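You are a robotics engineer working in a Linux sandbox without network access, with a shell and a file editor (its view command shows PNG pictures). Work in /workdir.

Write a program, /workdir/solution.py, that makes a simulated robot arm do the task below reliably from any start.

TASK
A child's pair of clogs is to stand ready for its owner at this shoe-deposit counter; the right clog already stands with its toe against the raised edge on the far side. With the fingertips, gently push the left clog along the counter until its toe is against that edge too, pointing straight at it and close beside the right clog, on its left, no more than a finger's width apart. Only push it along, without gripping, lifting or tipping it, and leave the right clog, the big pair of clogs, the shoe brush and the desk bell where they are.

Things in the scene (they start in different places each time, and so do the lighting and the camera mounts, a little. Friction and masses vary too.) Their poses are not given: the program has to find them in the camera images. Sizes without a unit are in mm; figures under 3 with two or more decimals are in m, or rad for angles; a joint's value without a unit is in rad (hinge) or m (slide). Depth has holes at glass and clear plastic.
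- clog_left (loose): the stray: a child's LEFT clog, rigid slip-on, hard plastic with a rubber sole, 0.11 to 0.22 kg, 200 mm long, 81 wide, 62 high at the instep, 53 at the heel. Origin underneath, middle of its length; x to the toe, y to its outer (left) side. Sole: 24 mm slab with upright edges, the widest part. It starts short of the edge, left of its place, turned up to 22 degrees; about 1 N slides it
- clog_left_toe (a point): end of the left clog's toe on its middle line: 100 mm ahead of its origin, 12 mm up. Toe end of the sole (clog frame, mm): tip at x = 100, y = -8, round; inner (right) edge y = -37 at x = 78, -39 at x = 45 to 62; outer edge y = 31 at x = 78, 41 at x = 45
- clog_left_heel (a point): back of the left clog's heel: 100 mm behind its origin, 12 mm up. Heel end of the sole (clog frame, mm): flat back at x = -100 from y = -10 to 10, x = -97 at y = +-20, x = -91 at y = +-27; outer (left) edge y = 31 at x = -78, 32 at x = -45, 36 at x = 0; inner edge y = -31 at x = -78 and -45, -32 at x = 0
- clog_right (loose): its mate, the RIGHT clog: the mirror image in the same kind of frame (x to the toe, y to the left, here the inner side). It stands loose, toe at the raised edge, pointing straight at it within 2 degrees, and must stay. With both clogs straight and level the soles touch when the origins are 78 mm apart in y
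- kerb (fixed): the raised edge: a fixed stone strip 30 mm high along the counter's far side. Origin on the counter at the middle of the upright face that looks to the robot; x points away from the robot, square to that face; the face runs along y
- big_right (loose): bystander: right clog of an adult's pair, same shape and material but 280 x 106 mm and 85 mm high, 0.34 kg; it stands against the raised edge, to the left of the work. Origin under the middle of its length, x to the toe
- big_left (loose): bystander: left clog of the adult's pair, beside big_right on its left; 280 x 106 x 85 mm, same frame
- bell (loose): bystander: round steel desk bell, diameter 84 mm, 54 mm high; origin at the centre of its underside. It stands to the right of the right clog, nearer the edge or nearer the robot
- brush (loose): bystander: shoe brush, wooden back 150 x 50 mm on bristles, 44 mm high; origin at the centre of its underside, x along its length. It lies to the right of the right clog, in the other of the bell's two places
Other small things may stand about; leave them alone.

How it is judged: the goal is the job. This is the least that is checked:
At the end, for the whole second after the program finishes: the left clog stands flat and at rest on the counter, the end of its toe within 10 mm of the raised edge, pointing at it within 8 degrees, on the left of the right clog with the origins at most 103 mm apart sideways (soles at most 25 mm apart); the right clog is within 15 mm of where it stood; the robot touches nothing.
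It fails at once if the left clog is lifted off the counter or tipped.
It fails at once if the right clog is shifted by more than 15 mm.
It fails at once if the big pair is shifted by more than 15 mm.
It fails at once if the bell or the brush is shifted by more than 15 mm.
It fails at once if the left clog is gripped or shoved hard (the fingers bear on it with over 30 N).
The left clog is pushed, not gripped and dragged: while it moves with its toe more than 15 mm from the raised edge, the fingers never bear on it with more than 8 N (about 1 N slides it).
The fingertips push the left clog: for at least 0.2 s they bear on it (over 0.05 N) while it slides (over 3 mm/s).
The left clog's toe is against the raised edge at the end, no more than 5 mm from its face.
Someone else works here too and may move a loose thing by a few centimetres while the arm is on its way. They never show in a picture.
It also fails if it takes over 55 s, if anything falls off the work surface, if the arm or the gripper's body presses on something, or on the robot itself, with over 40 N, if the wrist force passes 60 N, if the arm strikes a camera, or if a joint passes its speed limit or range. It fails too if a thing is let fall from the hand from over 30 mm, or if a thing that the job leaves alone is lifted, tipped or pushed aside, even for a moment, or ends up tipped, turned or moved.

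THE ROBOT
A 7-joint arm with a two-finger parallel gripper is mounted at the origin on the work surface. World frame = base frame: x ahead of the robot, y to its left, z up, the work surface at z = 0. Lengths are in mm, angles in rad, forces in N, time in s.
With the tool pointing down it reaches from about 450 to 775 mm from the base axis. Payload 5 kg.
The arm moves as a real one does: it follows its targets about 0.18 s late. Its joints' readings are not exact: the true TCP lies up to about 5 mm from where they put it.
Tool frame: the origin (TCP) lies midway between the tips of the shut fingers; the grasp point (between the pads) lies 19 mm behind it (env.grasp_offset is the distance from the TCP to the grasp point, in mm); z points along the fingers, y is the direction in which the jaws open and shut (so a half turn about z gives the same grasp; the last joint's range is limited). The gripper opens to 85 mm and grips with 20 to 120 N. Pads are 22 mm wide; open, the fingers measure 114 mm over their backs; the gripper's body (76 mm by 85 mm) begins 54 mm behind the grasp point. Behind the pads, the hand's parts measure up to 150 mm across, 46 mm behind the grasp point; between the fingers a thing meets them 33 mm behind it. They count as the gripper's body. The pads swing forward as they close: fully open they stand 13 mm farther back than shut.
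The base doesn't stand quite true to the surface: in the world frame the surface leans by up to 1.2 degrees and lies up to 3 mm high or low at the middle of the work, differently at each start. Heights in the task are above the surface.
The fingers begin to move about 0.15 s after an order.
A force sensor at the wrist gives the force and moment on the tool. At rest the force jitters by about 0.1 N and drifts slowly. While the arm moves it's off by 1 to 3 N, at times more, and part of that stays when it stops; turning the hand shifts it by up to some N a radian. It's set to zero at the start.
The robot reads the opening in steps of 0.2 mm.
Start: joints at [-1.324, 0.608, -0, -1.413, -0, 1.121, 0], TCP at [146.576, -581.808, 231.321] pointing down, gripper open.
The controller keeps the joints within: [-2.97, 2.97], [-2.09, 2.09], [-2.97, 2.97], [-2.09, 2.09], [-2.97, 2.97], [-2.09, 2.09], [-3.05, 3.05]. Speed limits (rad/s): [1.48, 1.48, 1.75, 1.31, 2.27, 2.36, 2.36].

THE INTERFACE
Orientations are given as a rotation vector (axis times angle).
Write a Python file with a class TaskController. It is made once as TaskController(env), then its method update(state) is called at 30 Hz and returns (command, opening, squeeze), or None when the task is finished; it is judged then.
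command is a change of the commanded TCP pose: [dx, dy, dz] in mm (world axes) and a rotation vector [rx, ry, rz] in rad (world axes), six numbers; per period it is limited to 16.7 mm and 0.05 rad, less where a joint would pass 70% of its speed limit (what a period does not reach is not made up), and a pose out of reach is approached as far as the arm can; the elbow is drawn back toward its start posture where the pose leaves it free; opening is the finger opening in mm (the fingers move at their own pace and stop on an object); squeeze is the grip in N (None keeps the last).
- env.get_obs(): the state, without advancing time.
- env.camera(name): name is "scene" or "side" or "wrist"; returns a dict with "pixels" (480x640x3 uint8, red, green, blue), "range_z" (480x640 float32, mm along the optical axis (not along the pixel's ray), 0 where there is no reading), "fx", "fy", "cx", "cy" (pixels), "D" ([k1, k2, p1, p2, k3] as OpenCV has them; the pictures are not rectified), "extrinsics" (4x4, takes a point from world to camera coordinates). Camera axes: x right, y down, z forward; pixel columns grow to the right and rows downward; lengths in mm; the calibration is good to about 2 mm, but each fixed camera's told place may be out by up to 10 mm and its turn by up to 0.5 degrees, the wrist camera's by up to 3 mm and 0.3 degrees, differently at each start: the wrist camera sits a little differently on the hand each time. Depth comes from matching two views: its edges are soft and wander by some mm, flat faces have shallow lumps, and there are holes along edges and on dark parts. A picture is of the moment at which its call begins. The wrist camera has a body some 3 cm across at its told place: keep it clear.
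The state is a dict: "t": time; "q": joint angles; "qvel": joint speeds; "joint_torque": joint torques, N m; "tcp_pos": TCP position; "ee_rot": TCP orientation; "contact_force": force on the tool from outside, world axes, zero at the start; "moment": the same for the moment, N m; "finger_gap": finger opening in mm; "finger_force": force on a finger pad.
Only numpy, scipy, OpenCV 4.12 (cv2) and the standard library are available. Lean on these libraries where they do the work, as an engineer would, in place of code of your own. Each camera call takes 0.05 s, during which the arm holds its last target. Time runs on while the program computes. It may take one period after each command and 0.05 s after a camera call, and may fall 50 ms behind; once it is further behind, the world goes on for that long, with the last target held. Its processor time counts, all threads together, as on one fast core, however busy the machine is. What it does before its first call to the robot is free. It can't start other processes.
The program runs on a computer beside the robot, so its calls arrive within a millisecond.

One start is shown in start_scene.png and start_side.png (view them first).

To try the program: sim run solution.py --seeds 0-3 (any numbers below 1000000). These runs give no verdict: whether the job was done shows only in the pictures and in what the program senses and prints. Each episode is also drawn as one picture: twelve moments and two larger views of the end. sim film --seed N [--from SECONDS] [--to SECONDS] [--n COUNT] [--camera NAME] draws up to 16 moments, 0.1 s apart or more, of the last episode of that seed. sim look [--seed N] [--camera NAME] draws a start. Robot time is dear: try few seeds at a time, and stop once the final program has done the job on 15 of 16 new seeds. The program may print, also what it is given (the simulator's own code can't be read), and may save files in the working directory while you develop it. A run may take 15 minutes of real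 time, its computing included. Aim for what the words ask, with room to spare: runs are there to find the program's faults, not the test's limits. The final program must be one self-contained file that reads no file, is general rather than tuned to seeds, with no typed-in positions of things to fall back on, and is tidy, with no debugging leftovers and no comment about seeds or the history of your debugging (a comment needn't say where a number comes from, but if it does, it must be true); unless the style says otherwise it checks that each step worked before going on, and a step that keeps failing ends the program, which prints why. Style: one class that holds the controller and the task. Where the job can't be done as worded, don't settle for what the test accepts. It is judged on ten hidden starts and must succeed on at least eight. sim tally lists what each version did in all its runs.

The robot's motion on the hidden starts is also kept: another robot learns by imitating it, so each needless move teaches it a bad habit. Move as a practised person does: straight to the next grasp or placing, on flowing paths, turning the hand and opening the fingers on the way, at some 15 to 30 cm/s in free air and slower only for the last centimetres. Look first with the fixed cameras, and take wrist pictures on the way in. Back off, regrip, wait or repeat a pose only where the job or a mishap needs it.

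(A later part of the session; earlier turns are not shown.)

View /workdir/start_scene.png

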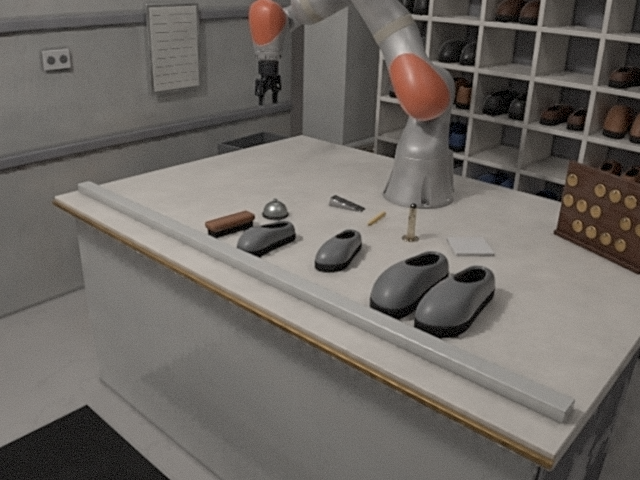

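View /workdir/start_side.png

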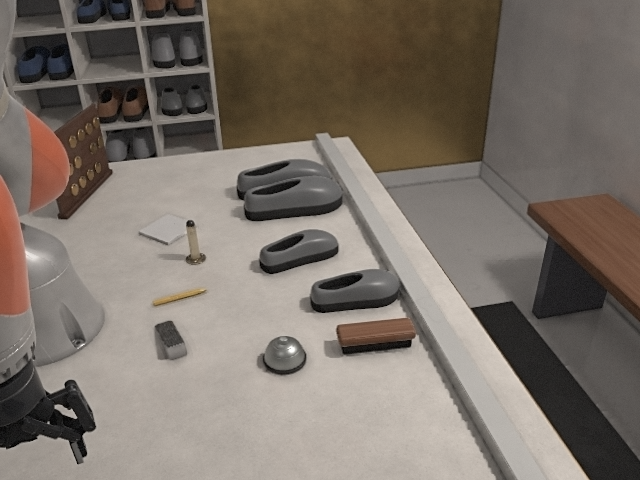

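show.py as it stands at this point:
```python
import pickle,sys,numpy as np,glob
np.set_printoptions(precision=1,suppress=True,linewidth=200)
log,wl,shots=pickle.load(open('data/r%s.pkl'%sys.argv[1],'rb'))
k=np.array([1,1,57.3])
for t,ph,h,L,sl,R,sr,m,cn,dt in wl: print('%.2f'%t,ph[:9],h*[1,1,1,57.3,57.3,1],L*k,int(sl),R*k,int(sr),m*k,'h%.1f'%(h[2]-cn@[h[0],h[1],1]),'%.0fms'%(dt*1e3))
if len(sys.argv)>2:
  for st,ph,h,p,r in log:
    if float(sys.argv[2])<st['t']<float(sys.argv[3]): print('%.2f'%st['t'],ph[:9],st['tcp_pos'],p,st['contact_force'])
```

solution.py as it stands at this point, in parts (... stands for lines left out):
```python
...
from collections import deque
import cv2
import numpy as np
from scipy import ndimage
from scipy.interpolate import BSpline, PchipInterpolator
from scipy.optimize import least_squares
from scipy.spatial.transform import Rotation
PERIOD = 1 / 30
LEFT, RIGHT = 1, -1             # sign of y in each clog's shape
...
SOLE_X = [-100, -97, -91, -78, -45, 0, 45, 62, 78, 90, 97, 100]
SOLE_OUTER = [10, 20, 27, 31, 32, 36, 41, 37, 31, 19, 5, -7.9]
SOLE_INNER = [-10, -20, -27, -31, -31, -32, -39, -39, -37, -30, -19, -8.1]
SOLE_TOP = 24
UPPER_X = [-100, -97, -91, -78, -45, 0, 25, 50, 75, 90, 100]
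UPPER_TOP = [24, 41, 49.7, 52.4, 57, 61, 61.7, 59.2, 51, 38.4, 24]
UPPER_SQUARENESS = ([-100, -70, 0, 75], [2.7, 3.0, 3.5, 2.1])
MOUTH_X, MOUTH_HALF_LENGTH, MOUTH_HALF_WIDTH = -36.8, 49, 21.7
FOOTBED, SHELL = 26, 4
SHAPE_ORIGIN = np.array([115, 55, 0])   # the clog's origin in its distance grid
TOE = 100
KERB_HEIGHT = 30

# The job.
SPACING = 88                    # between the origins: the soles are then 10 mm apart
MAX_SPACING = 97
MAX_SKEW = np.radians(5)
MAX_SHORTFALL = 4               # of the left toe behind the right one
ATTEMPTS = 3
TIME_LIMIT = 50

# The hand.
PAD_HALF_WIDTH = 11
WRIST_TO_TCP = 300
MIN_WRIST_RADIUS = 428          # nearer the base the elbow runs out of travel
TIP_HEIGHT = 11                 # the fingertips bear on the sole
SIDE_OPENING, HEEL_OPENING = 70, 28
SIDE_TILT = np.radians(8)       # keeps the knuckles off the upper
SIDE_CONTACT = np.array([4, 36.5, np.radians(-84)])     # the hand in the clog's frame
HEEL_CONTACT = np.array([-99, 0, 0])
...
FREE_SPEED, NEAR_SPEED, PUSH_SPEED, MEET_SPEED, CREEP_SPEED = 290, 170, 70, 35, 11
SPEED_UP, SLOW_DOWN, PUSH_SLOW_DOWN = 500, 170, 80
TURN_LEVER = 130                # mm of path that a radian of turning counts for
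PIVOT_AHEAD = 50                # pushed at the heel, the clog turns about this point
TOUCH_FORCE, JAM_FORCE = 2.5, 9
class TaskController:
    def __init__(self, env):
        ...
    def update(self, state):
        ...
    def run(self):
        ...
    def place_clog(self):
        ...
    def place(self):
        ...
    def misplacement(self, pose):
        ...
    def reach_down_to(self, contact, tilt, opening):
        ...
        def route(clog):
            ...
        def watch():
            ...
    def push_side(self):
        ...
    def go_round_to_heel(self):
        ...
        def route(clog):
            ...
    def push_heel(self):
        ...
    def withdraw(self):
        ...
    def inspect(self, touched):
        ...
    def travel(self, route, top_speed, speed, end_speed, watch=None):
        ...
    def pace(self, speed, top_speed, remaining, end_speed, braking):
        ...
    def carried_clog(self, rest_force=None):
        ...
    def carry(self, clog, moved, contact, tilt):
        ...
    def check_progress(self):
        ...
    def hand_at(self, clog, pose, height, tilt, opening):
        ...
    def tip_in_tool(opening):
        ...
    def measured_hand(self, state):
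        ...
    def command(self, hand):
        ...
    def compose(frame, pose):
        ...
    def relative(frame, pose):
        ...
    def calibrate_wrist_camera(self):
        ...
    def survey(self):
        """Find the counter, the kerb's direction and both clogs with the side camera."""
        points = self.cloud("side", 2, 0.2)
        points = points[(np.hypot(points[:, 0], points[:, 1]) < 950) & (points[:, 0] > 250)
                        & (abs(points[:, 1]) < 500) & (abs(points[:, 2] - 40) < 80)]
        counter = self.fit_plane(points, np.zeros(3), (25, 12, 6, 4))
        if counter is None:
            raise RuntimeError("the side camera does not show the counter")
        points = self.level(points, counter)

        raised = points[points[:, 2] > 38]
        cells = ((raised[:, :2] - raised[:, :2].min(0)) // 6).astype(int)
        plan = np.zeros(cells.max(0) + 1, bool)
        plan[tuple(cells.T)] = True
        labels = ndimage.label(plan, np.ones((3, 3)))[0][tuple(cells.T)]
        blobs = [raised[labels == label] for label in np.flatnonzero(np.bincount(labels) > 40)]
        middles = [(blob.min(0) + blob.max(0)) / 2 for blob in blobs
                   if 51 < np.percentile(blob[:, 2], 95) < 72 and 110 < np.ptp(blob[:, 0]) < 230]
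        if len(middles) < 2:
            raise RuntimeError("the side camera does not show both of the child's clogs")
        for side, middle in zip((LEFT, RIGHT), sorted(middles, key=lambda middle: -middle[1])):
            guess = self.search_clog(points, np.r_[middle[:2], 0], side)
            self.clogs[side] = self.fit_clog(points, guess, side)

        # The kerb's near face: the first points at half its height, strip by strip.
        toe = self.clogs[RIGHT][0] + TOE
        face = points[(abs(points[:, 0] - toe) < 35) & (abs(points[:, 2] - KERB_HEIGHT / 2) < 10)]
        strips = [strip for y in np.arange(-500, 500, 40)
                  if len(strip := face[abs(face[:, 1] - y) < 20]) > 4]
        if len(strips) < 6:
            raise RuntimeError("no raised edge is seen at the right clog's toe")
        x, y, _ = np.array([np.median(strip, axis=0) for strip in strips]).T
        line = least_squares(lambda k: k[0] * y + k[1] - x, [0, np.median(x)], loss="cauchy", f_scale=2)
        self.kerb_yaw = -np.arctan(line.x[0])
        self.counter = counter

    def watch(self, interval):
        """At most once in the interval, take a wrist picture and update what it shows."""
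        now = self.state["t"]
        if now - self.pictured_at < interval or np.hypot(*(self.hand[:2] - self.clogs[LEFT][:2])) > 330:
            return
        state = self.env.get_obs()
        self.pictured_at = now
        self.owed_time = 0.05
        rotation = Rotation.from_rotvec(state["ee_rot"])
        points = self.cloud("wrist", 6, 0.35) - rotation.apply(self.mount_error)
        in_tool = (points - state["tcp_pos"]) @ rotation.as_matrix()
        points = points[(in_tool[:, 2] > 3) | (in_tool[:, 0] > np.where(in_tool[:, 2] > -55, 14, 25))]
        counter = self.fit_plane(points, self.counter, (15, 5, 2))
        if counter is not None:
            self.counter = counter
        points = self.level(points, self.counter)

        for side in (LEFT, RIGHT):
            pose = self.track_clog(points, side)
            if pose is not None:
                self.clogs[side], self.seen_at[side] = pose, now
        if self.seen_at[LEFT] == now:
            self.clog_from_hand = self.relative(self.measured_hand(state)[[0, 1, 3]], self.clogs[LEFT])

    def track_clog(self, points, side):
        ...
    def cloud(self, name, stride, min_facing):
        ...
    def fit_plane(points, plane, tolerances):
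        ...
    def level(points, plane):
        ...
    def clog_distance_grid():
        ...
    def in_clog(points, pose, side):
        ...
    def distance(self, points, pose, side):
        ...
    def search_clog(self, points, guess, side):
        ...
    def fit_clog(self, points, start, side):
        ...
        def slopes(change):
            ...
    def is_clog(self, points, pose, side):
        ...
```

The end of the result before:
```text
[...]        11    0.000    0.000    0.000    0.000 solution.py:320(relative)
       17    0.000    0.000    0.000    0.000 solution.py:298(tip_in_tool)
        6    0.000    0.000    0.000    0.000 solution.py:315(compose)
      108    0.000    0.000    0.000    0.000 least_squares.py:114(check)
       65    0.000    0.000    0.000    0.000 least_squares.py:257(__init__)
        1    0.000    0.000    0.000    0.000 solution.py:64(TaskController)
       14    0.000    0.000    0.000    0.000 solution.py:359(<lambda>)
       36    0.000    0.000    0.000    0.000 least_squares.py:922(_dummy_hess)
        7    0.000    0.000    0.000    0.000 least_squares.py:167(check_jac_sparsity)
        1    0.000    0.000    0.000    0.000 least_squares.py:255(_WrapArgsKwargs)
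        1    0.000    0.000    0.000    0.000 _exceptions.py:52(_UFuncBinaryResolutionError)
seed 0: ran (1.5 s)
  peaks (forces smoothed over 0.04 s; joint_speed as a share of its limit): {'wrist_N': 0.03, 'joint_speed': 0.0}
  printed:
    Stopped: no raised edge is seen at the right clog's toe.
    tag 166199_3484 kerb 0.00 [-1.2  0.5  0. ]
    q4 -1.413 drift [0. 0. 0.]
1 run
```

```bash
cd /workdir; cat > off3.py <<'E'
import pickle,glob,sys,numpy as np,solution as S,cv2,v
class Env:
    def camera(s,n): return s.d[n]
e=Env(); c=S.TaskController(e); ims=[]
for f in sorted(glob.glob('data/r*.pkl'))[:2]:
    log,wl,shots=pickle.load(open(f,'rb')); d=shots[1][2]; e.d={'side':d}; print([(n,st['t']) for n,st,_ in shots])
    d['pixels']=cv2.imdecode(d['pixels'],1); c.rays={}
    try: c.survey()
    except RuntimeError as r: print(r)
    print(c.clogs)
    P=c.cloud('side',2,.2); ims.append(np.hstack([cv2.dilate(v.top(*v.cloud(d)[:2])[0],np.ones((2,2))),cv2.dilate(v.top(P,np.zeros((len(P),3)))[0],np.ones((3,3)))]))
cv2.imwrite('a.png',np.vstack(ims))
E
python3 off3.py
```

View /workdir/a.png

```text
[('wrist', 0.0), ('side', 0.05), ('side', 0.1), ('scene', 0.15)]
no raised edge is seen at the right clog's toe
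{1: array([ 5.64826608e+02,  3.64128346e+02, -4.72483423e-03]), -1: array([5.69744441e+02, 1.05434692e+02, 4.22781871e-01])}
[('wrist', 0.0), ('side', 0.05), ('side', 0.1), ('scene', 0.15)]
no raised edge is seen at the right clog's toe
{1: array([ 5.64826608e+02,  3.64128346e+02, -4.72483423e-03]), -1: array([5.69744441e+02, 1.05434692e+02, 4.22781871e-01])}
```

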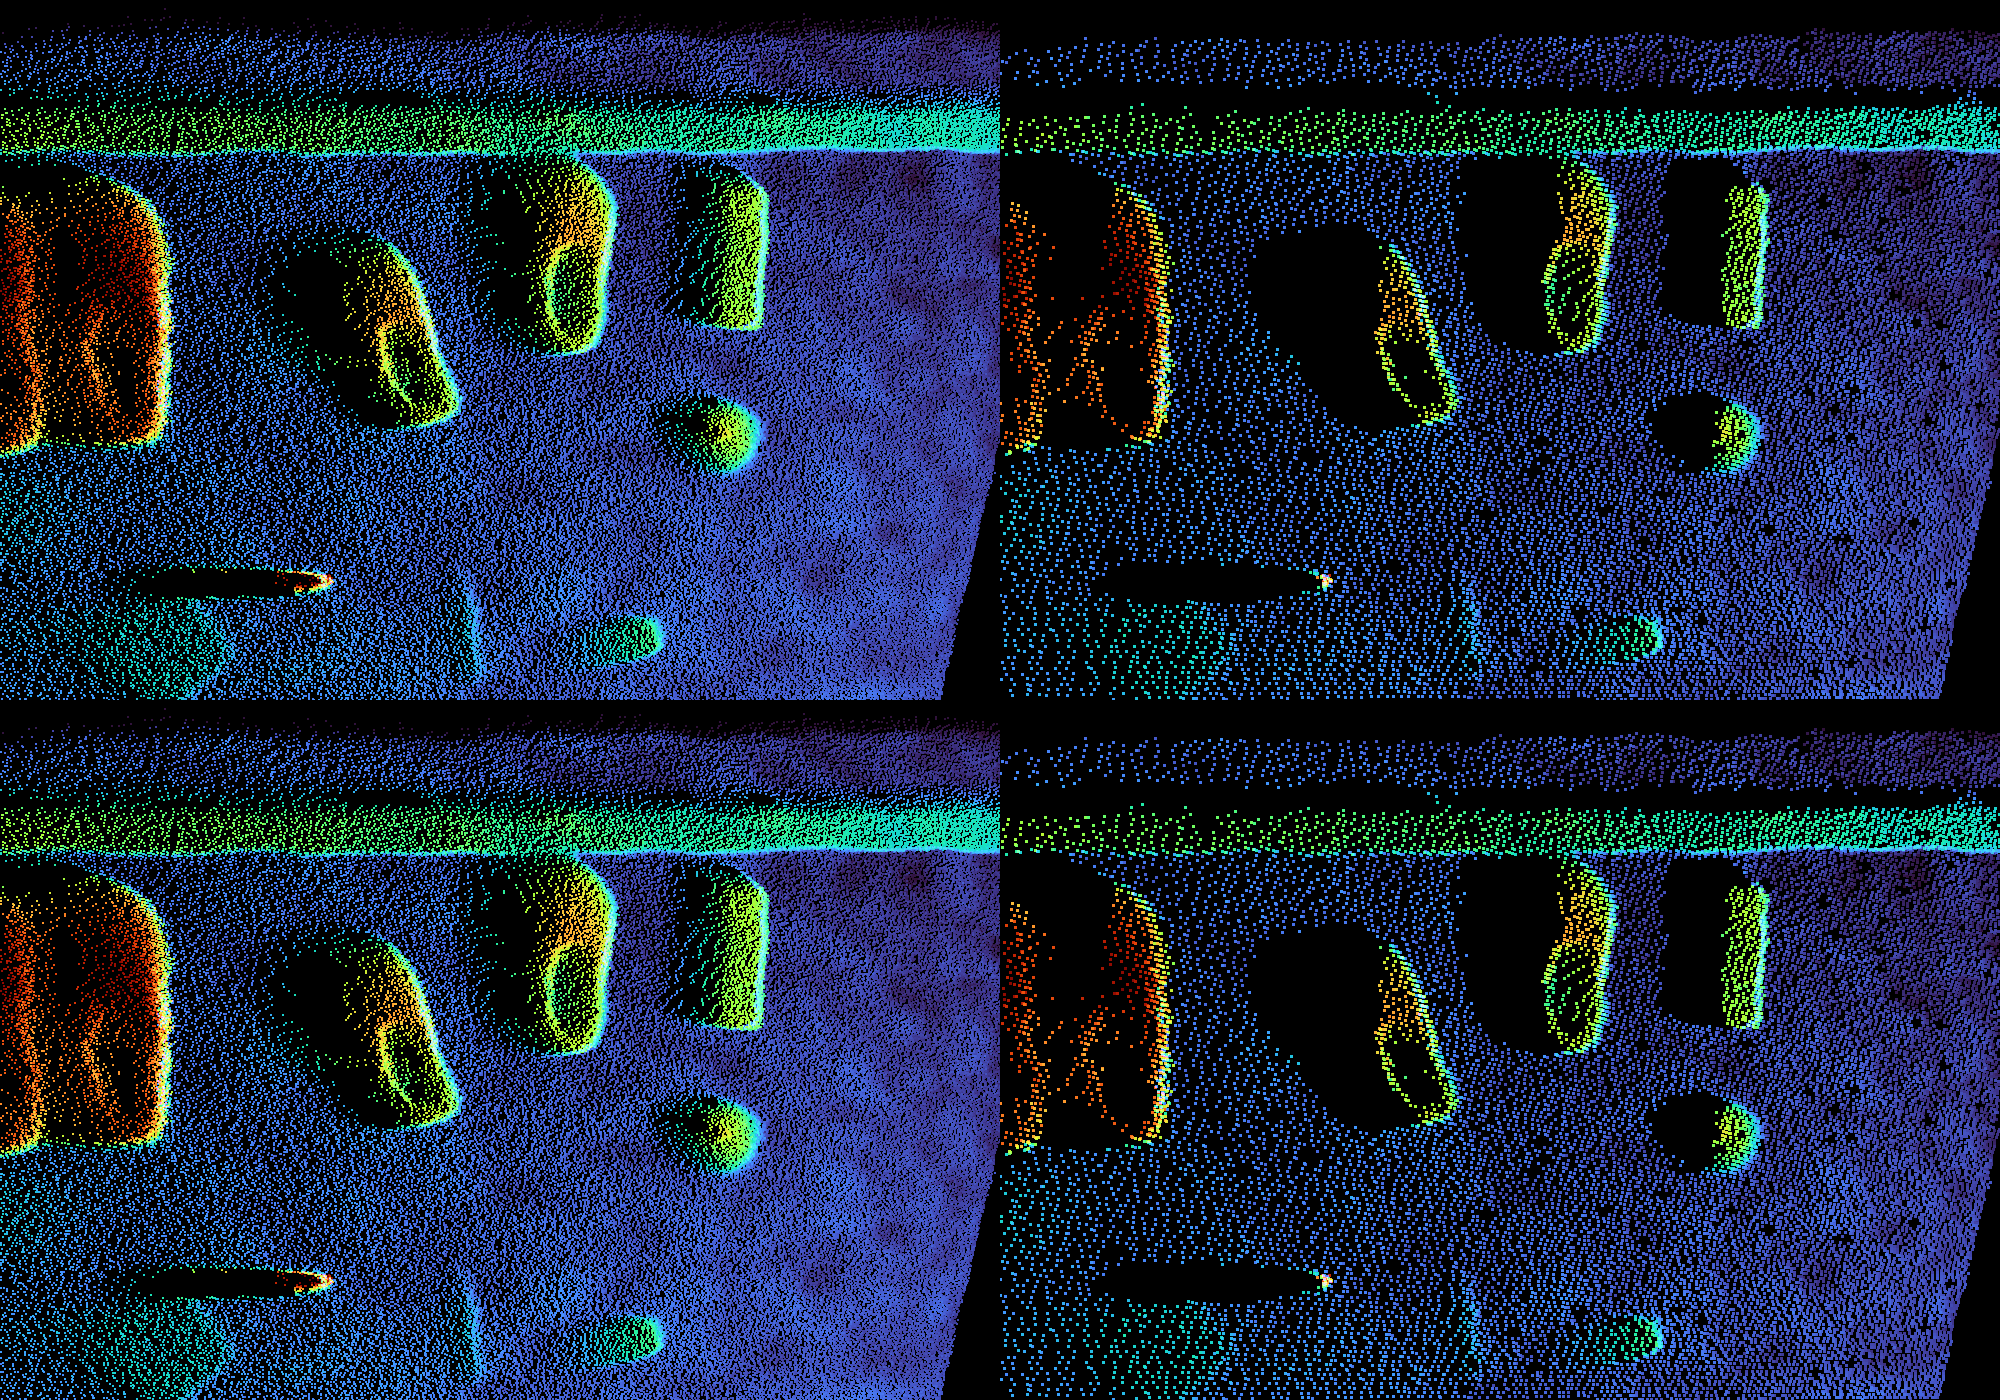

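```bash
cd /workdir; python3 - <<'E'
s=open('solution.py').read()
a=s.index("        raised = points[points[:, 2] > 38]"); b=s.index("        # The kerb's near face")
s=s[:a]+'''        self.clogs = self.find_clogs(points)

'''+s[b:]
s=s.replace("        points = self.level(points, counter)\n\n        self.clogs","        points = self.level(points, counter)\n        self.clogs")
s=s.replace('''    def watch(self, interval):''','''    def find_clogs(self, points):
        """Try the shape at each summit of about a clog's height; keep the two best fits."""
        corner, cell = points[:, :2].min(0), 8
        cells = ((points[:, :2] - corner) // cell).astype(int)
        heights = np.zeros(cells.max(0) + 1)
        np.maximum.at(heights, tuple(cells.T), points[:, 2])
        summits = (heights == ndimage.maximum_filter(heights, 11)) & (heights > 50) & (heights < 74)
        trials = []
        for summit in corner + cell * (np.argwhere(summits) + 0.5):
            about = points[np.linalg.norm(points[:, :2] - summit, axis=1) < 200]
            guess = self.search_clog(about, np.r_[summit - [20, 0], 0], LEFT)
            pose = self.fit_clog(about, guess, LEFT)
            x, y, _ = self.in_clog(about, pose, LEFT)
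            covered = about[(abs(x) < TOE - 5) & (abs(y) < 34)]
            if len(covered) > 80:
                error = np.where(covered[:, 2] < 5, 12, abs(self.distance(covered, pose, LEFT)))
                trials.append((np.minimum(error, 12).mean(), pose))
        found = []
        for misfit, pose in sorted(trials, key=lambda trial: trial[0]):
            if misfit < 5 and all(np.hypot(*(pose - other)[:2]) > 60 for other in found):
                found.append(pose)
        if len(found) < 2:
            raise RuntimeError("the side camera does not show both of the child's clogs")
        right, left = sorted(found[:2], key=lambda pose: pose[1])
        return {LEFT: left, RIGHT: self.fit_clog(points, right, RIGHT)}

    def watch(self, interval):''')
open('solution.py','w').write(s)
E
cat > off4.py <<'E'
import pickle,glob,sys,numpy as np,cv2,time
src=open('solution.py').read().replace("        found = []\n","        found = []; print('  ',[(round(float(m),1),p[:2].round().tolist()) for m,p in sorted(trials,key=lambda t:t[0])])\n"); exec(src)
class Env:
    def camera(s,n): return s.d[n]
e=Env(); c=TaskController(e); np.set_printoptions(precision=1,suppress=True)
for f in sorted(glob.glob('data/[cr]*.pkl')):
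    d=pickle.load(open(f,'rb')); e.d=d if isinstance(d,dict) else {'side':d[2][1][2]}; c.rays={}; t=time.time()
    try: c.survey()
    except RuntimeError as r: print(r)
    print(c.clogs[1]*[1,1,57.3],c.clogs[-1]*[1,1,57.3],round(c.kerb_yaw*57.3,2),round(time.time()-t,2))
E
python3 off4.py; cat solution.py dbg_tail.py > dbg.py; sim run dbg.py --seeds 0
```

```text
   [(2.7, [527.0, -28.0]), (2.7, [527.0, -28.0]), (2.9, [643.0, -217.0]), (3.0, [643.0, -218.0]), (6.4, [551.0, 215.0]), (6.5, [538.0, 281.0]), (8.1, [562.0, -375.0])]
[527.  -27.9   7.6] [ 643.7 -215.1    0.7] -0.1 0.31
   [(3.0, [652.0, -111.0]), (3.2, [530.0, 56.0]), (3.3, [655.0, -113.0]), (6.3, [562.0, 322.0]), (7.2, [555.0, 444.0])]
[530.3  55.5  13.7] [ 652.3 -108.6   -1.4] -0.02 0.19
   [(3.1, [570.0, 103.0]), (3.3, [647.0, -73.0]), (6.2, [547.0, 366.0]), (6.7, [534.0, 464.0]), (6.8, [540.0, 463.0]), (7.7, [469.0, -155.0])]
[569.6 103.5  23. ] [647.2 -71.4  -0.6] 0.32 0.24
   [(2.6, [649.0, -181.0]), (2.6, [549.0, -4.0]), (5.9, [551.0, 248.0]), (6.3, [512.0, 352.0]), (8.3, [468.0, -257.0])]
[548.7  -4.3  22.2] [ 649.7 -179.8    1. ] -0.0 0.22
   [(2.8, [653.0, -231.0]), (3.2, [528.0, -81.0]), (3.2, [528.0, -80.0]), (6.5, [554.0, 200.0]), (7.2, [545.0, 265.0]), (8.3, [466.0, -330.0])]
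[528.  -80.6  18.8] [ 655.1 -229.4    1.1] 0.4 0.24
   [(3.1, [652.0, -117.0]), (3.4, [537.0, 75.0]), (6.1, [561.0, 311.0]), (6.7, [490.0, 433.0]), (7.9, [482.0, -221.0])]
[537.2  75.1  28.5] [ 652.4 -115.4    0.1] 0.16 0.2
   [(3.0, [570.0, 104.0]), (3.5, [647.0, -74.0]), (6.7, [543.0, 366.0]), (7.1, [541.0, 462.0]), (8.0, [470.0, -155.0])]
[569.8 103.8  23.7] [647.4 -71.6  -0.8] 0.29 0.22
   [(3.0, [570.0, 104.0]), (3.5, [647.0, -74.0]), (6.7, [543.0, 366.0]), (7.1, [541.0, 462.0]), (8.0, [470.0, -155.0])]
[569.8 103.8  23.7] [647.4 -71.6  -0.8] 0.29 0.22
seed 0: stopped at 18.43 s: the program stopped with an error, or used up its computing time (18.43 s)
  peaks (forces smoothed over 0.04 s; joint_speed as a share of its limit): {'wrist_N': 7.86, 'joint_speed': 0.44}
  printed:
    Traceback (most recent call last):
      File "/workdir/dbg.py", line 554, in update
        pickle.dump((s.log,s.wl,s.shots),open('data/r%s.pkl'%tag,'wb'))
        ~~~~~~~~~~~^^^^^^^^^^^^^^^^^^^^^^^^^^^^^^^^^^^^^^^^^^^^^^^^^^^^
    OSError: [Errno 27] File too large
    Not yet in place: the clog is 81 mm from its mate's middle, +3 mm ahead of it, turned -5.9 degrees.
    Not yet in place: the toe has not reached the edge (81 mm from its mate's middle, +4 mm ahead of it, turned -5.7 degrees).
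    Not yet in place: the toe has not reached the edge (81 mm from its mate's middle, +3 mm ahead of it, turned -6.2 degrees).
    Stopped: the clog is still not in place after 3 attempts.
    tag 167257_3545 kerb 0.29 [-1.2  0.5  0. ]
    first [-77.6  84.2  23.7] L [571.6 104.7  23.9] R [ 6.521e+02 -6.700e+01  1.000e-01] [ 6.508e+02 -6.480e+01  2.000e-01]
      reach_down_to t 16.9 seen 22/27 [ 5.1 -8.5 -5.5] dF 6.7
      push_side t 6.2 seen 8/8 [-53.3   8.4   0.5] dF 2.4
      go_round_to_heel t 8.2 seen 8/9 [-50.6   3.4   0.8] dF 5.4
      push_heel t 10.6 seen 5/5 [-16.4  -2.7  -6.7] dF 1.5
    q4 -1.932 drift [ 0.   0.  -0.5]
seed 0 drawn, picture: /workdir/pics/film_10_0.png
1 run
```

View /workdir/pics/film_10_0.png

```bash
cd /workdir; ls -la data/r*; rm data/r167257*; python3 - <<'E'
s=open('dbg_tail.py').read()
s=s.replace("[1]\n            pickle","[1]; c['range_z']=cv2.imencode('.png',np.clip(c['range_z']*16,0,65535).astype(np.uint16))[1]\n            pickle")
s=s.replace("pickle.dump((s.log,s.wl,s.shots),","pickle.dump(s.shots,open('data/s%s.pkl'%tag,'wb')); pickle.dump((s.log,s.wl,None),")
open('dbg_tail.py','w').write(s)
E
sed 's/^ATTEMPTS = 3/ATTEMPTS = 1/' solution.py | cat - dbg_tail.py > dbg.py; sim run dbg.py --seeds 0 | tee o.txt; python3 show.py $(grep -o 'tag [0-9_]*' o.txt | cut -c5-) 9.5 11.8
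```

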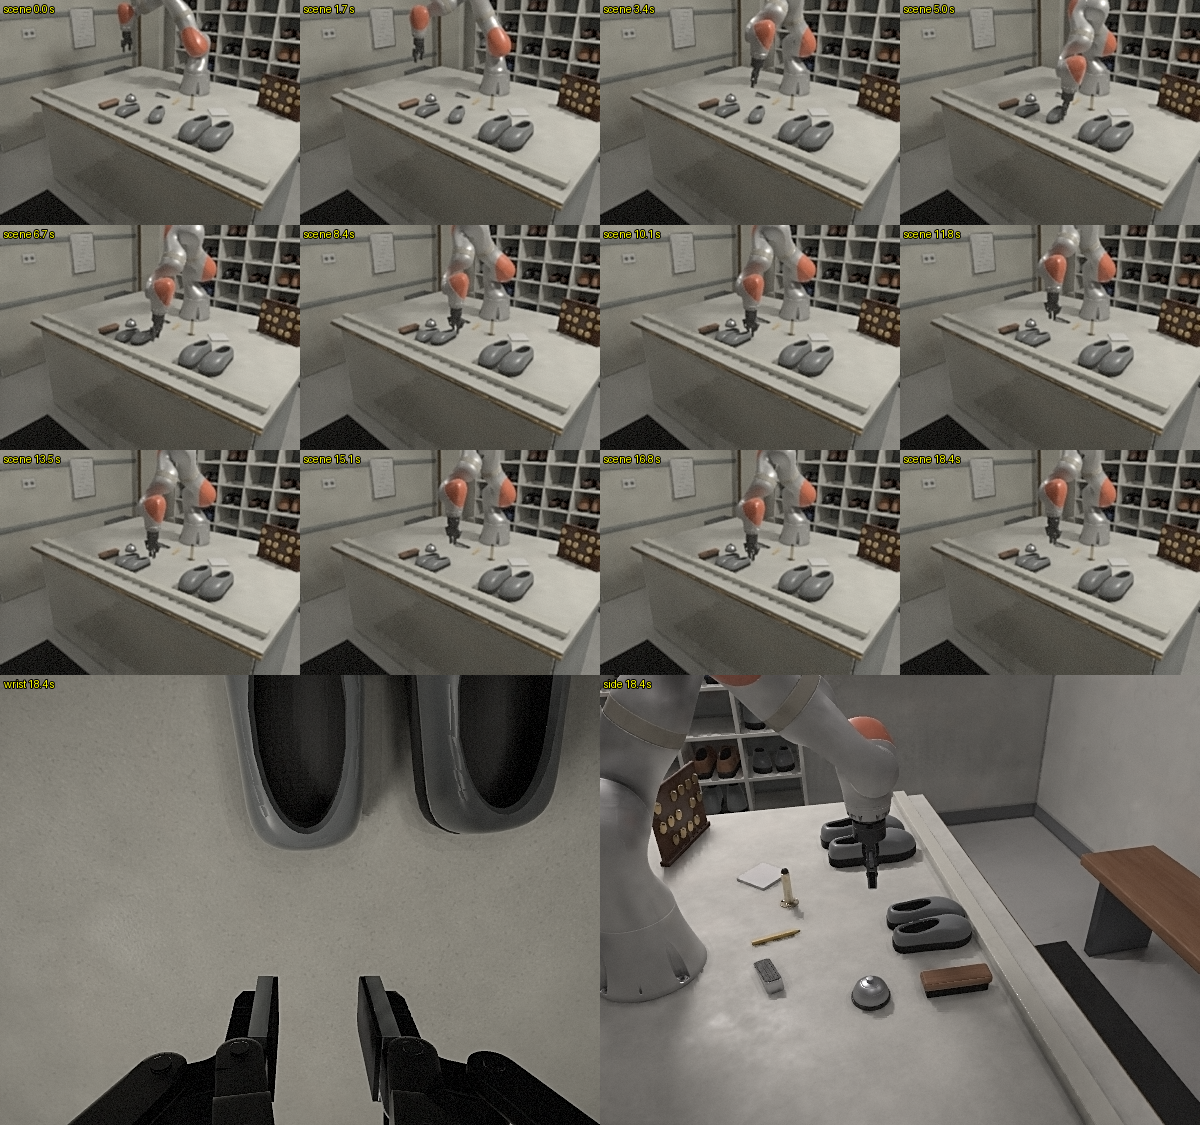

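```text
-rw-r--r-- 1 agent agent  5279179 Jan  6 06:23 data/r165888_3330.pkl
-rw-r--r-- 1 agent agent  5279179 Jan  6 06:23 data/r166199_3484.pkl
-rw-r--r-- 1 agent agent 67108864 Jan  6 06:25 data/r167257_3545.pkl
seed 0: ran (13.64 s, 0.14 s of it while the program computed)
  peaks (forces smoothed over 0.04 s; joint_speed as a share of its limit): {'wrist_N': 9.92, 'joint_speed': 0.44}
  printed:
    Not yet in place: the clog is 81 mm from its mate's middle, +3 mm ahead of it, turned -6.1 degrees.
    Stopped: the clog is still not in place after 1 attempts.
    tag 167829_6453 kerb 0.29 [-1.2  0.5  0. ]
    first [-77.6  84.2  23.7] L [571.6 104.7  23.9] R [ 6.521e+02 -6.700e+01  1.000e-01] [651.  -63.8   0.7]
      reach_down_to t 4.7 seen 8/11 [-79.8  83.2  22.8] dF 4.2
      push_side t 6.2 seen 8/8 [-53.3   8.4   0.5] dF 2.4
      go_round_to_heel t 8.2 seen 8/9 [-50.9   3.4   0.9] dF 5.4
      push_heel t 10.6 seen 5/5 [-16.2  -2.2  -5.9] dF 3.2
    q4 -1.932 drift [ 0.  -0.  -0.4]
seed 0 drawn, picture: /workdir/pics/film_11_0.png
1 run
2.30 reach_dow [ 525.6 -260.8  229.7  -67.1    4.5   76.6] [569.8 103.8  23.7] 0 [652.1 -67.    0.1] 1 [-81.4  83.2  23.4] h232.7 52ms
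2.62 reach_dow [ 554.8 -176.7  223.2  -65.5    5.3   75. ] [569.8 103.8  23.7] 0 [651.8 -67.2   0.2] 1 [-81.2  83.3  23.4] h225.4 38ms
2.93 reach_dow [560.7 -86.  213.2 -64.    6.1  73.4] [569.8 103.8  23.7] 0 [649.9 -66.5   1.4] 1 [-79.3  82.6  23.4] h214.4 41ms
3.25 reach_dow [556.3   4.3 197.9 -62.7   6.8  72.2] [571.6 104.7  23.9] 1 [650.1 -67.1   0.7] 1 [-77.6  84.2  23.7] h198.0 33ms
3.57 reach_dow [552.4  89.9 171.3 -61.2   7.5  70.8] [570.3 105.3  23.9] 1 [650.1 -67.1   0.7] 0 [-78.9  84.8  23.6] h170.5 46ms
3.75 reach_dow [550.5 127.6 150.3 -60.6   7.7  70.4] [569.8 105.1  24. ] 1 [650.1 -67.1   0.7] 0 [-79.4  84.6  23.7] h149.1 39ms
3.93 reach_dow [548.4 153.  120.1 -60.2   7.9  70. ] [569.5 104.6  23.4] 1 [650.1 -67.1   0.7] 0 [-79.7  84.1  23.1] h118.6 48ms
4.08 reach_dow [547.4 159.3  92.5 -60.1   8.   70. ] [569.7 104.6  23.1] 1 [650.1 -67.1   0.7] 0 [-79.5  84.2  22.8] h90.9 39ms
4.27 reach_dow [548.  159.3  62.9 -60.4   8.   70. ] [569.8 104.4  23.4] 1 [650.1 -67.1   0.7] 0 [-79.4  83.9  23.1] h61.3 40ms
4.45 reach_dow [549.9 156.   38.6 -60.7   8.   70. ] [569.3 103.8  23.2] 1 [650.1 -67.1   0.7] 0 [-79.9  83.4  22.9] h37.0 38ms
4.63 reach_dow [553.  150.1  21.6 -60.7   8.   70. ] [569.4 103.7  23.1] 1 [650.1 -67.1   0.7] 0 [-79.8  83.2  22.8] h20.0 41ms
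4.82 push_side [557.  142.1  13.9 -60.8   8.   70. ] [569.7 103.4  23.6] 1 [650.1 -67.1   0.7] 0 [-79.5  82.9  23.3] h12.6 43ms
4.97 push_side [561.9 136.   12.6 -62.5   8.   70. ] [572.2  98.9  21.8] 1 [650.1 -67.1   0.7] 0 [-77.   78.4  21.5] h11.2 50ms
5.15 push_side [570.9 125.1  12.1 -66.4   8.   70. ] [578.4  87.2  17.8] 1 [650.1 -67.1   0.7] 0 [-70.8  66.6  17.5] h11.1 48ms
5.33 push_side [579.6 112.8  11.9 -70.8   8.   70. ] [584.   74.4  13.4] 1 [650.1 -67.1   0.7] 0 [-65.4  53.8  13.1] h10.8 51ms
5.52 push_side [587.1 100.2  11.7 -75.1   8.   70. ] [589.   61.4   9.4] 1 [650.1 -67.1   0.7] 0 [-60.4  40.9   9.1] h11.1 53ms
5.70 push_side [593.5  87.5  11.5 -79.4   8.   70. ] [592.6  48.7   5. ] 1 [650.1 -67.1   0.7] 0 [-56.9  28.1   4.7] h11.1 59ms
5.88 push_side [597.9  76.1  11.3 -82.3   8.   70. ] [595.   37.5   2.2] 1 [650.1 -67.1   0.7] 0 [-54.5  16.9   1.9] h10.9 51ms
6.07 push_side [600.1  67.3  11.2 -83.4   8.   70. ] [596.3  29.    0.8] 1 [650.1 -67.1   0.7] 0 [-53.3   8.4   0.5] h10.8 52ms
6.32 go_round_ [601.   61.1  11.6 -83.8   8.   70. ] [597.3  22.6   0.3] 1 [650.1 -67.1   0.7] 0 [-52.3   2.    0. ] h11.4 35ms
6.57 go_round_ [588.6  71.3  15.8 -81.5   7.3  66.9] [597.   22.5   0.2] 1 [650.1 -67.1   0.7] 0 [-52.6   1.9  -0.1] h15.3 42ms
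6.82 go_round_ [556.3  80.7  19.6 -73.7   4.8  53.7] [597.9  23.    0.4] 1 [650.1 -67.1   0.7] 0 [-51.7   2.3   0.1] h18.7 50ms
7.07 go_round_ [523.1  80.9  21.2 -62.8   2.2  39. ] [598.   23.1   0.7] 1 [650.1 -67.1   0.7] 0 [-51.6   2.4   0.4] h19.9 43ms
7.32 go_round_ [498.2  73.7  21.3 -48.9   0.6  30.2] [597.8  22.9   0.5] 1 [650.1 -67.1   0.7] 0 [-51.8   2.2   0.2] h19.9 43ms
7.57 go_round_ [483.6  60.4  19.9 -33.6   0.1  28.1] [597.7  23.6   1.3] 1 [650.1 -67.1   0.7] 0 [-51.9   3.    1. ] h18.5 40ms
7.82 go_round_ [475.5  44.7  17.5 -18.4   0.1  28.1] [597.8  24.1   1.6] 1 [650.1 -67.1   0.7] 0 [-51.8   3.5   1.3] h16.2 24ms
8.07 go_round_ [476.9  29.   14.2  -6.6   0.1  28.1] [597.8  24.1   1.6] 0 [650.1 -67.1   0.7] 0 [-51.8   3.5   1.3] h13.0 67ms
8.28 go_round_ [489.4  21.8  12.3  -2.7   0.1  28.1] [598.7  24.    1.1] 1 [650.1 -67.1   0.7] 0 [-50.9   3.4   0.9] h11.2 40ms
8.47 push_heel [498.8  21.7  12.   -2.4   0.1  28.1] [600.6  23.7   0.7] 1 [650.1 -67.1   0.7] 0 [-49.    3.    0.4] h11.0 40ms
8.62 push_heel [507.9  25.7  12.   -3.7   0.1  28.1] [608.9  23.2  -2.2] 1 [650.1 -67.1   0.7] 0 [-40.7   2.5  -2.4] h11.0 41ms
8.77 push_heel [517.4  28.3  12.   -4.6   0.1  28.1] [618.1  22.1  -3.9] 1 [650.1 -67.1   0.7] 0 [-31.5   1.4  -4.1] h11.0 45ms
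8.92 push_heel [526.2  28.5  11.9  -4.9   0.1  28.1] [628.2  19.4  -5.9] 1 [650.1 -67.1   0.7] 0 [-21.4  -1.3  -6.2] h11.0 41ms
9.07 push_heel [533.3  27.7  11.8  -4.7   0.1  28.1] [633.4  18.6  -5.6] 1 [650.1 -67.1   0.7] 0 [-16.2  -2.2  -5.9] h11.0 43ms
12.05 withdraw [536.3  25.  121.2  -4.2   0.1  28.1] [653.5  16.8  -5.8] 1 [651.  -63.8   0.7] 1 [ 2.9 -7.5 -6.1] h120.6 63ms
9.52 push_heel [533.1  26.2  11.1] [535.6  26.1  11.1] [-4.1 -1.5 -0.2]
9.55 push_heel [533.5  26.2  11.1] [535.9  26.1  11.1] [-4.  -1.5 -0.2]
9.58 push_heel [533.9  26.2  11.1] [536.3  26.   11.1] [-4.  -1.6 -0. ]
9.62 push_heel [534.3  26.1  11.1] [536.7  26.   11.1] [-3.9 -1.6  0. ]
9.65 push_heel [534.7  26.1  11.1] [537.   26.   11.1] [-4.  -1.8  0. ]
9.68 push_heel [535.1  26.1  11.1] [537.4  26.   11.1] [-4.  -1.7  0. ]
9.72 push_heel [535.5  26.1  11.1] [537.8  26.   11.1] [-4.2 -1.7 -0.2]
9.75 push_heel [535.8  26.1  11. ] [538.1  25.9  11.1] [-4.1 -1.8 -0.1]
9.78 push_heel [536.2  26.   11. ] [538.5  25.9  11.1] [-4.1 -1.7 -0.1]
9.82 push_heel [536.6  26.   11. ] [538.9  25.9  11. ] [-4.  -1.6 -0.2]
9.85 push_heel [536.9  26.   11. ] [539.2  25.9  11. ] [-4.  -1.6  0.1]
9.88 push_heel [537.3  26.   11. ] [539.6  25.9  11. ] [-4.1 -1.7 -0.2]
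9.92 push_heel [537.7  25.9  11. ] [540.   25.8  11. ] [-4.1 -1.5 -0.1]
9.95 push_heel [538.   25.9  11. ] [540.3  25.8  11. ] [-4.1 -1.5 -0. ]
9.98 push_heel [538.4  25.9  11. ] [540.7  25.8  11. ] [-4.2 -1.5 -0.2]
10.02 push_heel [538.8  25.9  11. ] [541.1  25.8  11. ] [-4.3 -1.5 -0.2]
10.05 push_heel [539.1  25.9  11. ] [541.4  25.8  11. ] [-4.2 -1.5 -0.2]
10.08 push_heel [539.5  25.9  11. ] [541.8  25.7  11. ] [-4.  -1.4 -0.2]
10.12 push_heel [539.9  25.8  11. ] [542.2  25.7  11. ] [-3.8 -1.5 -0.2]
10.15 push_heel [540.2  25.8  11. ] [542.5  25.7  11. ] [-4.  -1.3 -0.3]
10.18 push_heel [540.6  25.8  11. ] [542.9  25.7  11. ] [-4.  -1.4 -0.3]
10.22 push_heel [541.   25.8  11. ] [543.3  25.7  11. ] [-4.2 -1.5 -0.1]
10.25 push_heel [541.3  25.8  11. ] [543.6  25.7  11. ] [-4.3 -1.5 -0.1]
10.28 push_heel [541.7  25.7  11. ] [544.   25.6  11. ] [-4.  -1.6 -0.2]
10.32 push_heel [542.1  25.7  11. ] [544.4  25.6  11. ] [-4.  -1.7 -0.2]
10.35 push_heel [542.4  25.7  11. ] [544.7  25.6  11. ] [-4.  -1.7 -0.3]
10.38 push_heel [542.8  25.7  11. ] [545.1  25.6  11. ] [-4.1 -1.6 -0.2]
10.42 push_heel [543.2  25.7  11. ] [545.5  25.6  11. ] [-4.1 -1.5 -0. ]
10.45 push_heel [543.5  25.7  11. ] [545.8  25.6  11. ] [-4.1 -1.4 -0.2]
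10.48 push_heel [543.9  25.6  11. ] [546.2  25.5  11. ] [-3.8 -1.5 -0.2]
10.52 push_heel [544.3  25.6  11. ] [546.6  25.5  11. ] [-4.  -1.5 -0.2]
10.55 push_heel [544.6  25.6  11. ] [546.9  25.5  11. ] [-3.9 -1.5 -0.1]
10.58 push_heel [545.   25.6  11. ] [547.3  25.5  11. ] [-6.4 -1.2 -0.1]
10.62 withdraw [545.1  25.6  10.9] [544.8  25.5  11. ] [-9.3 -0.9  1.5]
10.65 withdraw [545.2  25.6  10.9] [543.2  25.5  11.2] [-12.2  -0.6   3.7]
10.68 withdraw [545.3  25.6  10.8] [541.3  25.6  11.9] [-13.7  -0.3   5.5]
10.72 withdraw [545.2  25.6  10.8] [539.2  25.6  13.6] [-10.6  -0.7   4.5]
10.75 withdraw [544.9  25.6  10.9] [537.2  25.6  16.1] [-5.8 -1.2  1. ]
10.78 withdraw [544.4  25.6  11.1] [535.5  25.6  19.5] [-2.8 -1.8 -0.3]
10.82 withdraw [543.4  25.6  11.6] [533.9  25.7  23.5] [-2.9 -1.9 -0.7]
10.85 withdraw [542.   25.6  12.5] [532.4  25.7  28.2] [-3.3 -1.8 -1.3]
10.88 withdraw [540.4  25.6  13.9] [531.1  25.7  33.5] [-3.3 -1.6 -1. ]
10.92 withdraw [538.7  25.6  16. ] [530.1  25.7  39. ] [-3.  -1.8 -1.4]
10.95 withdraw [537.2  25.6  18.7] [529.2  25.7  44.6] [-3.1 -1.8 -1.4]
10.98 withdraw [535.6  25.6  22. ] [528.5  25.7  50. ] [-3.4 -1.7 -1.3]
11.02 withdraw [534.2  25.6  25.9] [527.9  25.7  55.2] [-3.4 -1.8 -0.8]
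11.05 withdraw [532.9  25.7  30.3] [527.4  25.7  60.2] [-3.  -1.4 -0.6]
11.08 withdraw [531.8  25.7  35. ] [527.   25.7  65.1] [-3.7 -1.9 -1. ]
11.12 withdraw [530.8  25.7  39.9] [526.7  25.7  69.7] [-4.1 -2.1 -0.4]
11.15 withdraw [530.   25.6  44.9] [526.4  25.7  74.2] [-4.  -1.5 -0.4]
11.18 withdraw [529.3  25.6  49.9] [526.2  25.8  78.5] [-4.  -1.2 -0.5]
11.22 withdraw [528.6  25.7  54.8] [526.   25.8  82.6] [-4.2 -1.1 -0.6]
11.25 withdraw [528.1  25.7  59.6] [525.9  25.8  86.5] [-3.6 -1.3  0.4]
11.28 withdraw [527.7  25.7  64.4] [525.7  25.8  90.2] [-3.8 -1.6  0.4]
11.32 withdraw [527.3  25.7  68.9] [525.6  25.8  93.7] [-3.9 -1.9  0.3]
11.35 withdraw [526.9  25.7  73.3] [525.5  25.8  97. ] [-3.9 -1.6  0.4]
11.38 withdraw [526.7  25.7  77.6] [525.5  25.8 100.1] [-3.6 -1.9  0.2]
11.42 withdraw [526.4  25.7  81.6] [525.4  25.8 103.1] [-3.5 -2.2 -0.4]
11.45 withdraw [526.2  25.7  85.5] [525.4  25.8 105.8] [-3.5 -1.8 -0.4]
11.48 withdraw [526.1  25.7  89.2] [525.4  25.8 108.3] [-3.5 -1.5 -0.3]
11.52 withdraw [525.9  25.7  92.7] [525.3  25.8 110.7] [-3.5 -1.7 -0.2]
11.55 withdraw [525.8  25.7  96. ] [525.3  25.8 112.8] [-3.5 -1.5  0.2]
11.58 withdraw [525.7  25.7  99.2] [525.3  25.8 114.8] [-3.6 -1.4  0.1]
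11.62 withdraw [525.6  25.7 102.1] [525.3  25.8 116.5] [-3.7 -1.8  0.3]
11.65 withdraw [525.6  25.7 104.8] [525.3  25.8 118. ] [-3.3 -1.6  0.7]
11.68 withdraw [525.5  25.7 107.4] [525.3  25.8 119.4] [-3.4 -1.9  0.8]
11.72 withdraw [525.5  25.7 109.7] [525.3  25.8 120.5] [-3.4 -1.9  0.4]
11.75 withdraw [525.5  25.7 111.9] [525.3  25.8 121. ] [-3.3 -2.   0.4]
11.78 withdraw [525.4  25.7 113.8] [525.3  25.8 121. ] [-3.2 -1.8  0.4]
```

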